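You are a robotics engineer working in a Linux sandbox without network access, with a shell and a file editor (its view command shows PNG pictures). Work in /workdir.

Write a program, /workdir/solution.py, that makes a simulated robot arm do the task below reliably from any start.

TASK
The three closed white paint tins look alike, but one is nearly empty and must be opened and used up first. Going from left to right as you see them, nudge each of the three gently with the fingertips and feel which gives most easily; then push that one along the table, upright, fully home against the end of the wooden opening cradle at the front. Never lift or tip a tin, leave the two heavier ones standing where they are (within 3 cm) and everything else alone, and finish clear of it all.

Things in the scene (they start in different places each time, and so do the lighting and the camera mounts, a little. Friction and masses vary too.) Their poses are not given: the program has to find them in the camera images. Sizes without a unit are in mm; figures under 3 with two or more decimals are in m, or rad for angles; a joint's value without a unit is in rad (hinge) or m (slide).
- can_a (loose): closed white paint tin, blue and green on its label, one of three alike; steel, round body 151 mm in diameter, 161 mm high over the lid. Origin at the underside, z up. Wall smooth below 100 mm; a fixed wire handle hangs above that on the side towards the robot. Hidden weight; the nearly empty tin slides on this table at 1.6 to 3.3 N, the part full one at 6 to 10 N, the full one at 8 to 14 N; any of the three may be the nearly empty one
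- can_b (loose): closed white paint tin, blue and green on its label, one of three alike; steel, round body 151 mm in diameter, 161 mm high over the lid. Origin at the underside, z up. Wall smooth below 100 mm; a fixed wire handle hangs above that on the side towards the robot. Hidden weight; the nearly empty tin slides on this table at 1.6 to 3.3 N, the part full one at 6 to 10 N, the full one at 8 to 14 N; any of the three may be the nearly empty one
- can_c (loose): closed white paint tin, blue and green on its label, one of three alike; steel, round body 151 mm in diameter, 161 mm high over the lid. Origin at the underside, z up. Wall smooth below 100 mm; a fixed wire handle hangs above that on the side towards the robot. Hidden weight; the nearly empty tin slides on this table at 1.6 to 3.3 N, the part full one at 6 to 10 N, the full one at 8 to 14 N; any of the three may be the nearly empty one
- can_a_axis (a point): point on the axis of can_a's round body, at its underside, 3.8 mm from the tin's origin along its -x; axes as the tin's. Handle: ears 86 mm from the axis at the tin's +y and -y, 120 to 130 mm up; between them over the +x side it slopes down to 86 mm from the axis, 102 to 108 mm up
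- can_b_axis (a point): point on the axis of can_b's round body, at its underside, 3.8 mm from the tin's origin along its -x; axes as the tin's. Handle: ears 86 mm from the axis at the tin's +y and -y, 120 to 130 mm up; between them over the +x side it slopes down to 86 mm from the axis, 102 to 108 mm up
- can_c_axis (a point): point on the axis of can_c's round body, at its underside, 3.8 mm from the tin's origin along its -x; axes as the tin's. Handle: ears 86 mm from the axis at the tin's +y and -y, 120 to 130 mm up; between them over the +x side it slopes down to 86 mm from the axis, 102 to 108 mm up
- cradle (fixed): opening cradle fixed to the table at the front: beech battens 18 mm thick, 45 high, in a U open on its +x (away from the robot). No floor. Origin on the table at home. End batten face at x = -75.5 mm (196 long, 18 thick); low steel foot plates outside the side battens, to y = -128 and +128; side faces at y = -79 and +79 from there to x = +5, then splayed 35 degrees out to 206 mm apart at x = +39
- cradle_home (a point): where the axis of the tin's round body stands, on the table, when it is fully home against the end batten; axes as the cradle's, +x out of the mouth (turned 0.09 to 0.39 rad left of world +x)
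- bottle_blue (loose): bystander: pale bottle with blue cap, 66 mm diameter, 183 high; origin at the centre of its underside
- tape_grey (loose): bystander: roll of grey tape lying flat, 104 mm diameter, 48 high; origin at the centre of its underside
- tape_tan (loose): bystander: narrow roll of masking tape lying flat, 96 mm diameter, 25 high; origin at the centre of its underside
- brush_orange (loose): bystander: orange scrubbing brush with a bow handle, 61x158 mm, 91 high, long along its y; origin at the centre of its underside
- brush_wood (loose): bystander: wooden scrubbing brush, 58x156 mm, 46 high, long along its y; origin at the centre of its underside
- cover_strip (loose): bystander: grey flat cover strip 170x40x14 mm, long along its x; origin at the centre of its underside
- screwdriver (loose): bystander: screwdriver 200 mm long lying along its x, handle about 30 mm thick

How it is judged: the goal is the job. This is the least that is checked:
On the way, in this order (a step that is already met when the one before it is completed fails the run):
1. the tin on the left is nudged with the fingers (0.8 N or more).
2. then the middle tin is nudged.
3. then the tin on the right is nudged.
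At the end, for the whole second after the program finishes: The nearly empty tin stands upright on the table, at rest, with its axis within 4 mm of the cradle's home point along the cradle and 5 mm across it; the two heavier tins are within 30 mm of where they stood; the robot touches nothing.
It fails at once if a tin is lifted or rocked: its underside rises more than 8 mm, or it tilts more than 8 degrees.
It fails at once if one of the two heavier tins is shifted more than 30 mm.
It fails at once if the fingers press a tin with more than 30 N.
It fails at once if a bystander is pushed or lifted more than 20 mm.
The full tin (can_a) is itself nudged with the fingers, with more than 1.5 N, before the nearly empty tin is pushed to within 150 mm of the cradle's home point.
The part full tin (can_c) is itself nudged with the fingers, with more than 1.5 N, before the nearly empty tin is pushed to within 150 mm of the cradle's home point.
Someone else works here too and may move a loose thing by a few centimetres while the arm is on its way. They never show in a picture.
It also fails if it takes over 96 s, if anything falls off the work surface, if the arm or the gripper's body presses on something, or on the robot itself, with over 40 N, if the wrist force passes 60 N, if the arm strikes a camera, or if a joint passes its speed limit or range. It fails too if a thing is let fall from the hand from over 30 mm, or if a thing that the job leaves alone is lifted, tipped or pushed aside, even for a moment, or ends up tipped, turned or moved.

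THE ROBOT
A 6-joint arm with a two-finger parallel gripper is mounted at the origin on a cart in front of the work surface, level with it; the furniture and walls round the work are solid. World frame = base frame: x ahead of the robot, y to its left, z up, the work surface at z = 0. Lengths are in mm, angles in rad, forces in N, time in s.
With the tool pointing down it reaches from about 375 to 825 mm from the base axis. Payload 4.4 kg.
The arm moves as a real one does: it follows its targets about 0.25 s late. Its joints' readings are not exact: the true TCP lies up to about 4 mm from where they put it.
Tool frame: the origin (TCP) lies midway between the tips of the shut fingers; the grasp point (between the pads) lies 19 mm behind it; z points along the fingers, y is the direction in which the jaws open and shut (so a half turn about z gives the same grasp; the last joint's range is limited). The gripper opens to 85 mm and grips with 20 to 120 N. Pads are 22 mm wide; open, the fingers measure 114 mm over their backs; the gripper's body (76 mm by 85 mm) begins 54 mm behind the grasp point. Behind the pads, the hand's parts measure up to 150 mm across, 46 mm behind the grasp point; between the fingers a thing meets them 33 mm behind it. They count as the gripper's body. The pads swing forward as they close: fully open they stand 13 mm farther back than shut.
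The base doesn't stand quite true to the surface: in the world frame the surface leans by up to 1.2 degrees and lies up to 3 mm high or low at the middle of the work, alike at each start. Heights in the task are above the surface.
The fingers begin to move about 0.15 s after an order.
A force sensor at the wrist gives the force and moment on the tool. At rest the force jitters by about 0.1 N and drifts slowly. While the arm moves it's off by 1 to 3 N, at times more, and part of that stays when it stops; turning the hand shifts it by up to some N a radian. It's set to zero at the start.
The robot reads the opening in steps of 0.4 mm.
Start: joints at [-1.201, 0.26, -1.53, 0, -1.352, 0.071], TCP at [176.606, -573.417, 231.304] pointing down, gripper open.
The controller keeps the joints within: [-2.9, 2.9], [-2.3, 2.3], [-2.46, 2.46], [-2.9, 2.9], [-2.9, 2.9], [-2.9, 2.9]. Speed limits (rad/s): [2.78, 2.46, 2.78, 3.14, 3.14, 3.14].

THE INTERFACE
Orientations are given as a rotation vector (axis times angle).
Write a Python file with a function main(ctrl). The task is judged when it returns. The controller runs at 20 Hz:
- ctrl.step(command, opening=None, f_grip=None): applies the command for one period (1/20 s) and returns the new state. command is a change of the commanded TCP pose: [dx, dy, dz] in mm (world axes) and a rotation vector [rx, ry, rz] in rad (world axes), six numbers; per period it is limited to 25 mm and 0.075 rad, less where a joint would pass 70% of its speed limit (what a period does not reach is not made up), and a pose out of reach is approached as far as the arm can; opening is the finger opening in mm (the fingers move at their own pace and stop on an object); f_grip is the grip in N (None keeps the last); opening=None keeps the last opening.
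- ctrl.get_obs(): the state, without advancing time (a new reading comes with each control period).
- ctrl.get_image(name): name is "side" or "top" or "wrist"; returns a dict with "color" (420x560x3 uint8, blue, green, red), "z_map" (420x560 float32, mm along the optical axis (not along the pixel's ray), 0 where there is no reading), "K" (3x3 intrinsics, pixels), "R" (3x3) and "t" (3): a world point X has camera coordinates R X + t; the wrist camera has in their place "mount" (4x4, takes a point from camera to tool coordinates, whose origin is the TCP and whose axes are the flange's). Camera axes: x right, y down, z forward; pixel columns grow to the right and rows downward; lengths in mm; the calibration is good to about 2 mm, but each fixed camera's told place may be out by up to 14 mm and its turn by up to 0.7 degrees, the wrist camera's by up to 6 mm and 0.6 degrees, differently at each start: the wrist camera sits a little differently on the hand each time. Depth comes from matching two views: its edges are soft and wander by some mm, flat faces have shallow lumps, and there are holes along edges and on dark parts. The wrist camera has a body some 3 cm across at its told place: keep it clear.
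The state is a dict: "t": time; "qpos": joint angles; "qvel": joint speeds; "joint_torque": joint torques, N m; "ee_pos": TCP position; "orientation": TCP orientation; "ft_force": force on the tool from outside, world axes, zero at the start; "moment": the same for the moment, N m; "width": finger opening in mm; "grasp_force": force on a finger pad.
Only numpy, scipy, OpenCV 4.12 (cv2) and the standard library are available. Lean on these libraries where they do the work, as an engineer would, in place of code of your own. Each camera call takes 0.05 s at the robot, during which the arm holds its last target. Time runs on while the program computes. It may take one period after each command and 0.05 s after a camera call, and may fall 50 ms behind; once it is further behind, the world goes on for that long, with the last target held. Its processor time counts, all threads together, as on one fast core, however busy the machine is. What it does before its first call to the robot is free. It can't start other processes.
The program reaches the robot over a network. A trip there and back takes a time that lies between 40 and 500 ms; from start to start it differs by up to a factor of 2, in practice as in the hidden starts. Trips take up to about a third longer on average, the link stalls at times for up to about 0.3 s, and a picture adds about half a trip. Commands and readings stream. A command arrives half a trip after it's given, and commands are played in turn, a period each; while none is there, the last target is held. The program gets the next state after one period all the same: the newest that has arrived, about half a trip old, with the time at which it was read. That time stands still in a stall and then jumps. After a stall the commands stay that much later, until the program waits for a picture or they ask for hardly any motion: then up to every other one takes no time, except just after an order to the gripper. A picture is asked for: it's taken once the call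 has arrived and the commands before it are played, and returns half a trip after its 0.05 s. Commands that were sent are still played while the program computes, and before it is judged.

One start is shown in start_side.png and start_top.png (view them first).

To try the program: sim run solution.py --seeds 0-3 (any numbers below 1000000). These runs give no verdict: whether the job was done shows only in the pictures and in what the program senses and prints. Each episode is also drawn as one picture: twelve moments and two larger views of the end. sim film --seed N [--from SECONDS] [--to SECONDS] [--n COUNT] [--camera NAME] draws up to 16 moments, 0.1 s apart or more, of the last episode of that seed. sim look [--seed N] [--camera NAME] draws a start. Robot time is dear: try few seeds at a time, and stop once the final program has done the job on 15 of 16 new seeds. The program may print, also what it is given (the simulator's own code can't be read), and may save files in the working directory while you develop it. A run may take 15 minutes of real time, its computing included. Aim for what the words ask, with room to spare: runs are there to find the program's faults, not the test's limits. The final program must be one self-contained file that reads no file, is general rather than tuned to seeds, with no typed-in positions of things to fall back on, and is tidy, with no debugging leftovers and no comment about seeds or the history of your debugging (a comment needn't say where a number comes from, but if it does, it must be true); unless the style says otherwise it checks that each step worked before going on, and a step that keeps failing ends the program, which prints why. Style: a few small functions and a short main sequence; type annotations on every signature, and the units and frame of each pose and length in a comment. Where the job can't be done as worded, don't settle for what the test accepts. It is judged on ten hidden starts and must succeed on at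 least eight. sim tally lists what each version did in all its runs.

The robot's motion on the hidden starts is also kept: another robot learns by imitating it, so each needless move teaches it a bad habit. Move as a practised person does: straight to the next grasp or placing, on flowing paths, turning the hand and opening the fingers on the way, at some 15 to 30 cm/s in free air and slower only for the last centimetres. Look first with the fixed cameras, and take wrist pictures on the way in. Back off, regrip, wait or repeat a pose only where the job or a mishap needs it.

View /workdir/start_side.png

View /workdir/start_top.png

```bash
cd /workdir; ls -la; sim --help; sim run --help; sim look --help; sim film --help; nproc; python3 -V
```

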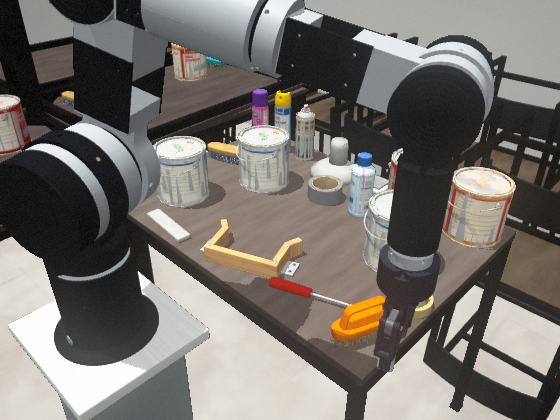

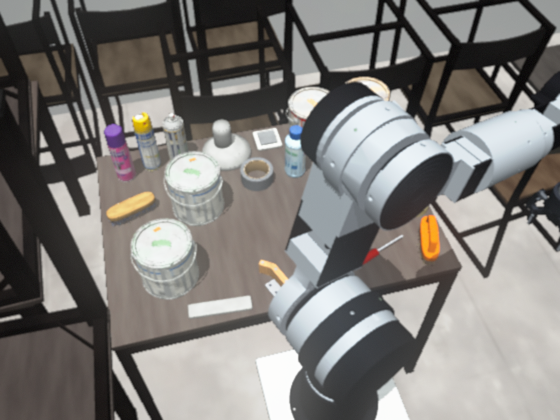

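```text
total 728
drwxr-xr-x  3 agent agent   4096 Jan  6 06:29 .
drwxr-xr-x 23 root  root    4096 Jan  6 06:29 ..
drwxr-xr-x  2 agent agent   4096 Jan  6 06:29 pics
-rw-r--r--  1 agent agent 403815 Jan  1  1970 start_side.png
-rw-r--r--  1 agent agent 327251 Jan  1  1970 start_top.png
usage: sim [-h] {run,look,film,tally} ...

positional arguments:
  {run,look,film,tally}

options:
  -h, --help            show this help message and exit
usage: sim run [-h] [--seeds SEEDS] [--film] program

positional arguments:
  program

options:
  -h, --help     show this help message and exit
  --seeds SEEDS
  --film
usage: sim look [-h] [--seed SEED] [--camera CAMERA]

options:
  -h, --help       show this help message and exit
  --seed SEED
  --camera CAMERA
usage: sim film [-h] [--seed SEED] [--from START] [--to STOP] [--n N]
                [--camera CAMERA]

options:
  -h, --help       show this help message and exit
  --seed SEED
  --from START
  --to STOP
  --n N
  --camera CAMERA
4
Python 3.13.15
```

```bash
cd /workdir; mkdir -p dev; cat > dev/cap.py <<'E'
import numpy as np, pickle, time
def main(ctrl):
    d={'obs':ctrl.get_obs()}
    for n in ('side','top','wrist'):
        d[n]=ctrl.get_image(n)
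    d['obs2']=ctrl.get_obs()
    print(d['obs'],d['obs2']['t'])
    for n in ('side','top'):
        print(n,d[n]['K'],d[n]['R'],-np.array(d[n]['R']).T@d[n]['t'])
    print(d['wrist']['K'],d['wrist']['mount'])
    pickle.dump(d,open('/workdir/dev/cap_%d.pkl'%(time.time()*1000%1e9),'wb'))
E
sim run dev/cap.py --seeds 0-5; ls dev pics; for s in 1 2 3; do sim look --seed $s; done; python3 -c "import matplotlib"
```

```text
seed 0: ran (1.77 s)
  peaks (forces smoothed over 0.04 s; joint_speed as a share of its limit): {'wrist_N': 0.05, 'joint_speed': 0.0}
  printed:
    {'t': 0.0, 'qpos': array([-1.20080802e+00,  2.60509799e-01, -1.53043886e+00,  7.79677159e-05,
           -1.35169767e+00,  7.12896240e-02]), 'qvel': array([ 0.0007824 , -0.00038235, -0.00177308, -0.00020726, -0.00111743,
           -0.00036706]), 'joint_torque': array([ 3.88586004e-01, -7.33775182e+01,  3.59044101e+01, -1.31125279e+00,
           -3.68054038e-02,  4.76651835e-03]), 'ee_pos': array([ 176.5128854 , -573.11434642,  230.7240264 ]), 'orientation': array([-2.52682324e+00,  1.86569554e+00,  1.33380638e-03]), 'ft_force': array([0., 0., 0.]), 'moment': array([-2.89823793e-05, -4.07791336e-04,  2.46677220e-04]), 'grasp_force': 0.0, 'width': 85.272} 0.4417
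    side [[515.10652873   0.         274.47019336]
     [  0.         515.10652873 208.6381041 ]
     [  0.           0.           1.        ]] [[ 0.68075753 -0.73228037 -0.01829305]
     [-0.41513567 -0.36511083 -0.83328054]
     [ 0.603516    0.5748561  -0.55254765]] [-326.39570379 -819.23890728  808.3273293 ]
    top [[564.28331256   0.         282.14194827]
     [  0.         564.28331256 210.78413827]
     [  0.           0.           1.        ]] [[-0.23537214 -0.97180537  0.01393844]
     [-0.76217798  0.17566349 -0.6230787 ]
     [ 0.60306275 -0.15727893 -0.78203494]] [-442.65149649  270.10347195 1322.68924726]
    [[357.92512079   0.         275.04856333]
     [  0.         357.92512079 207.04625793]
     [  0.           0.           1.        ]] [[ 7.28752061e-04 -9.63341305e-01 -2.68277839e-01  6.72494425e+01]
     [ 9.99999362e-01  9.33602026e-04 -6.36004071e-04 -2.35374765e+01]
     [ 8.63153726e-04 -2.68277205e-01  9.63341371e-01 -1.43067499e+02]
     [ 0.00000000e+00  0.00000000e+00  0.00000000e+00  1.00000000e+00]]
seed 1: ran (1.68 s)
  peaks (forces smoothed over 0.04 s; joint_speed as a share of its limit): {'wrist_N': 0.05, 'joint_speed': 0.0}
  printed:
    {'t': 0.0, 'qpos': array([-1.20080317e+00,  2.60514243e-01, -1.53044562e+00,  7.31410381e-05,
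           -1.35169630e+00,  7.13024500e-02]), 'qvel': array([-0.00039549,  0.00044799, -0.00152186,  0.00043077,  0.00216028,
            0.00111917]), 'joint_torque': array([ 3.91158014e-01, -7.33930712e+01,  3.59102803e+01, -1.30949140e+00,
           -2.36990154e-02,  1.10672384e-02]), 'ee_pos': array([ 176.51291415, -573.1111575 ,  230.71827768]), 'orientation': array([-2.52681575e+00,  1.86570352e+00,  1.35082337e-03]), 'ft_force': array([0., 0., 0.]), 'moment': array([0.00472653, 0.00315084, 0.00178101]), 'grasp_force': 0.0, 'width': 85.272} 0.3583
    side [[515.10652873   0.         274.47019336]
     [  0.         515.10652873 208.6381041 ]
     [  0.           0.           1.        ]] [[ 0.68442893 -0.72907794 -0.00154744]
     [-0.42305895 -0.39542029 -0.81526923]
     [ 0.59378293  0.5586485  -0.57908003]] [-308.59669192 -814.82915148  832.45174847]
    top [[564.28331256   0.         282.14194827]
     [  0.         564.28331256 210.78413827]
     [  0.           0.           1.        ]] [[-0.26361056 -0.96458218 -0.00952333]
     [-0.76238663  0.21438082 -0.61057964]
     [ 0.59099586 -0.15369478 -0.7918976 ]] [-452.76658061  262.32106317 1311.93074891]
    [[357.92512079   0.         275.04856333]
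     [  0.         357.92512079 207.04625793]
     [  0.           0.           1.        ]] [[ 7.28752061e-04 -9.63341305e-01 -2.68277839e-01  6.72491825e+01]
     [ 9.99999362e-01  9.33602026e-04 -6.36004071e-04 -2.35347591e+01]
     [ 8.63153726e-04 -2.68277205e-01  9.63341371e-01 -1.43068460e+02]
     [ 0.00000000e+00  0.00000000e+00  0.00000000e+00  1.00000000e+00]]
seed 2: ran (1.86 s)
  peaks (forces smoothed over 0.04 s; joint_speed as a share of its limit): {'wrist_N': 0.05, 'joint_speed': 0.0}
  printed:
    {'t': 0.0, 'qpos': array([-1.20079664e+00,  2.60514409e-01, -1.53044250e+00,  7.75155307e-05,
           -1.35170157e+00,  7.13063402e-02]), 'qvel': array([-0.00060791, -0.00061549,  0.00101586,  0.00111622,  0.00133494,
           -0.00161953]), 'joint_torque': array([ 3.88628613e-01, -7.34035260e+01,  3.59039466e+01, -1.31148923e+00,
           -3.57291935e-02, -8.52129956e-03]), 'ee_pos': array([ 176.51792148, -573.10895916,  230.7194718 ]), 'orientation': array([-2.52681342e+00,  1.86569852e+00,  1.35031908e-03]), 'ft_force': array([0., 0., 0.]), 'moment': array([-7.25576513e-05,  6.86662049e-04,  5.17807355e-04]), 'grasp_force': 0.0, 'width': 85.272} 0.5167
    side [[515.10652873   0.         274.47019336]
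     [  0.         515.10652873 208.6381041 ]
     [  0.           0.           1.        ]] [[ 0.69581129 -0.71816505 -0.0092529 ]
     [-0.39423342 -0.37113027 -0.84073916]
     [ 0.60035545  0.5886436  -0.54136129]] [-301.30347445 -814.98958523  828.95720062]
    top [[564.28331256   0.         282.14194827]
     [  0.         564.28331256 210.78413827]
     [  0.           0.           1.        ]] [[-0.25324883 -0.9673229  -0.01230592]
     [-0.75864196  0.20647636 -0.61792385]
     [ 0.60027277 -0.14715271 -0.78614164]] [-459.49167928  251.36232704 1349.8513006 ]
    [[357.92512079   0.         275.04856333]
     [  0.         357.92512079 207.04625793]
     [  0.           0.           1.        ]] [[ 7.28752061e-04 -9.63341305e-01 -2.68277839e-01  6.72488115e+01]
     [ 9.99999362e-01  9.33602026e-04 -6.36004071e-04 -2.35257811e+01]
     [ 8.63153726e-04 -2.68277205e-01  9.63341371e-01 -1.43072325e+02]
     [ 0.00000000e+00  0.00000000e+00  0.00000000e+00  1.00000000e+00]]
seed 3: ran (1.75 s)
  peaks (forces smoothed over 0.04 s; joint_speed as a share of its limit): {'wrist_N': 0.05, 'joint_speed': 0.0}
  printed:
    {'t': 0.0, 'qpos': array([-1.20080135e+00,  2.60513536e-01, -1.53044735e+00,  7.69644727e-05,
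           -1.35168977e+00,  7.12998950e-02]), 'qvel': array([-8.88418628e-04,  9.98779120e-04,  1.19090025e-04,  1.45528985e-03,
           -3.36558451e-05, -1.21953132e-03]), 'joint_torque': array([ 3.78701702e-01, -7.34210912e+01,  3.59012745e+01, -1.29818283e+00,
           -3.01323131e-02, -1.67859713e-03]), 'ee_pos': array([ 176.51580409, -573.11182279,  230.71759523]), 'orientation': array([-2.52681890e+00,  1.86569892e+00,  1.34037901e-03]), 'ft_force': array([0., 0., 0.]), 'moment': array([-0.00372094,  0.0005828 ,  0.00283656]), 'grasp_force': 0.0, 'width': 85.272} 0.425
    side [[515.10652873   0.         274.47019336]
     [  0.         515.10652873 208.6381041 ]
     [  0.           0.           1.        ]] [[ 0.70433582 -0.70871938  0.04034707]
     [-0.37287124 -0.41773295 -0.82853257]
     [ 0.6040514   0.5685209  -0.55848536]] [-326.965364   -813.89395785  827.0325286 ]
    top [[564.28331256   0.         282.14194827]
     [  0.         564.28331256 210.78413827]
     [  0.           0.           1.        ]] [[-0.23517778 -0.9718962   0.01044959]
     [-0.7690961   0.17950936 -0.61340653]
     [ 0.59429167 -0.15229633 -0.78969819]] [-445.17043074  251.36422067 1343.08399539]
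    [[357.92512079   0.         275.04856333]
     [  0.         357.92512079 207.04625793]
     [  0.           0.           1.        ]] [[ 7.28752061e-04 -9.63341305e-01 -2.68277839e-01  6.72484478e+01]
     [ 9.99999362e-01  9.33602026e-04 -6.36004071e-04 -2.35337476e+01]
     [ 8.63153726e-04 -2.68277205e-01  9.63341371e-01 -1.43067740e+02]
     [ 0.00000000e+00  0.00000000e+00  0.00000000e+00  1.00000000e+00]]
seed 4: ran (1.87 s)
  peaks (forces smoothed over 0.04 s; joint_speed as a share of its limit): {'wrist_N': 0.05, 'joint_speed': 0.0}
  printed:
    {'t': 0.0, 'qpos': array([-1.20080203e+00,  2.60514447e-01, -1.53044387e+00,  8.08526031e-05,
           -1.35169528e+00,  7.12995644e-02]), 'qvel': array([-2.55526661e-04,  5.51072288e-04, -5.51808566e-04, -2.58657522e-04,
           -4.83334800e-04,  3.81127239e-05]), 'joint_torque': array([ 3.86560171e-01, -7.34127285e+01,  3.59012214e+01, -1.30678578e+00,
           -4.63362587e-02, -6.46809780e-03]), 'ee_pos': array([ 176.5165203 , -573.11096305,  230.71855235]), 'orientation': array([-2.52681393e+00,  1.86569759e+00,  1.34110201e-03]), 'ft_force': array([0., 0., 0.]), 'moment': array([ 0.00066007, -0.00123454,  0.00577705]), 'grasp_force': 0.0, 'width': 85.272} 0.5333
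    side [[515.10652873   0.         274.47019336]
     [  0.         515.10652873 208.6381041 ]
     [  0.           0.           1.        ]] [[ 0.69154686 -0.72204814  0.02023448]
     [-0.39094466 -0.39769153 -0.83006248]
     [ 0.60739214  0.56611654 -0.55730319]] [-319.94942643 -816.30498292  833.24936963]
    top [[564.28331256   0.         282.14194827]
     [  0.         564.28331256 210.78413827]
     [  0.           0.           1.        ]] [[-0.26950843 -0.96296685 -0.00774893]
     [-0.75146586  0.21533342 -0.62364299]
     [ 0.60221614 -0.16225399 -0.78167088]] [-448.93409321  259.29509686 1305.06392829]
    [[357.92512079   0.         275.04856333]
     [  0.         357.92512079 207.04625793]
     [  0.           0.           1.        ]] [[ 7.28752061e-04 -9.63341305e-01 -2.68277839e-01  6.72496265e+01]
     [ 9.99999362e-01  9.33602026e-04 -6.36004071e-04 -2.35367252e+01]
     [ 8.63153726e-04 -2.68277205e-01  9.63341371e-01 -1.43068197e+02]
     [ 0.00000000e+00  0.00000000e+00  0.00000000e+00  1.00000000e+00]]
seed 5: ran (1.95 s)
  peaks (forces smoothed over 0.04 s; joint_speed as a share of its limit): {'wrist_N': 0.05, 'joint_speed': 0.0}
  printed:
    {'t': 0.0, 'qpos': array([-1.20080098e+00,  2.60509305e-01, -1.53044514e+00,  6.95697902e-05,
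           -1.35169436e+00,  7.12934715e-02]), 'qvel': array([ 0.00039348,  0.00194538, -0.00089774, -0.00101863,  0.00082781,
           -0.00039385]), 'joint_torque': array([ 3.87733353e-01, -7.34344665e+01,  3.58893417e+01, -1.30131914e+00,
           -4.95195775e-02,  5.54411733e-03]), 'ee_pos': array([ 176.51354361, -573.11267977,  230.72169753]), 'orientation': array([-2.52683243e+00,  1.86569252e+00,  1.34399093e-03]), 'ft_force': array([0., 0., 0.]), 'moment': array([-0.00555978, -0.00195544, -0.00047433]), 'grasp_force': 0.0, 'width': 85.272} 0.6083
    side [[515.10652873   0.         274.47019336]
     [  0.         515.10652873 208.6381041 ]
     [  0.           0.           1.        ]] [[ 0.71016666 -0.70392071 -0.01260746]
     [-0.39581619 -0.38439089 -0.8340103 ]
     [ 0.58223094  0.59727655 -0.55160481]] [-302.03955638 -825.90690064  822.88687701]
    top [[564.28331256   0.         282.14194827]
     [  0.         564.28331256 210.78413827]
     [  0.           0.           1.        ]] [[-2.52278838e-01 -9.67654579e-01  6.24606505e-05]
     [-7.54313580e-01  1.96617918e-01 -6.26380409e-01]
     [ 6.06107590e-01 -1.58069637e-01 -7.79517530e-01]] [-472.0103403   258.36489508 1337.42781277]
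    [[357.92512079   0.         275.04856333]
     [  0.         357.92512079 207.04625793]
     [  0.           0.           1.        ]] [[ 7.28752061e-04 -9.63341305e-01 -2.68277839e-01  6.72487690e+01]
     [ 9.99999362e-01  9.33602026e-04 -6.36004071e-04 -2.35273018e+01]
     [ 8.63153726e-04 -2.68277205e-01  9.63341371e-01 -1.43071509e+02]
     [ 0.00000000e+00  0.00000000e+00  0.00000000e+00  1.00000000e+00]]
6 run
dev:
cap.py
cap_216994857.pkl
cap_216994926.pkl
cap_216994996.pkl
cap_216995144.pkl
cap_217004018.pkl
cap_217004123.pkl

pics:
picture: /workdir/pics/look_1.png
picture: /workdir/pics/look_2.png
picture: /workdir/pics/look_3.png
Traceback (most recent call last):
  File "<string>", line 1, in <module>
    import matplotlib
ModuleNotFoundError: No module named 'matplotlib'
```

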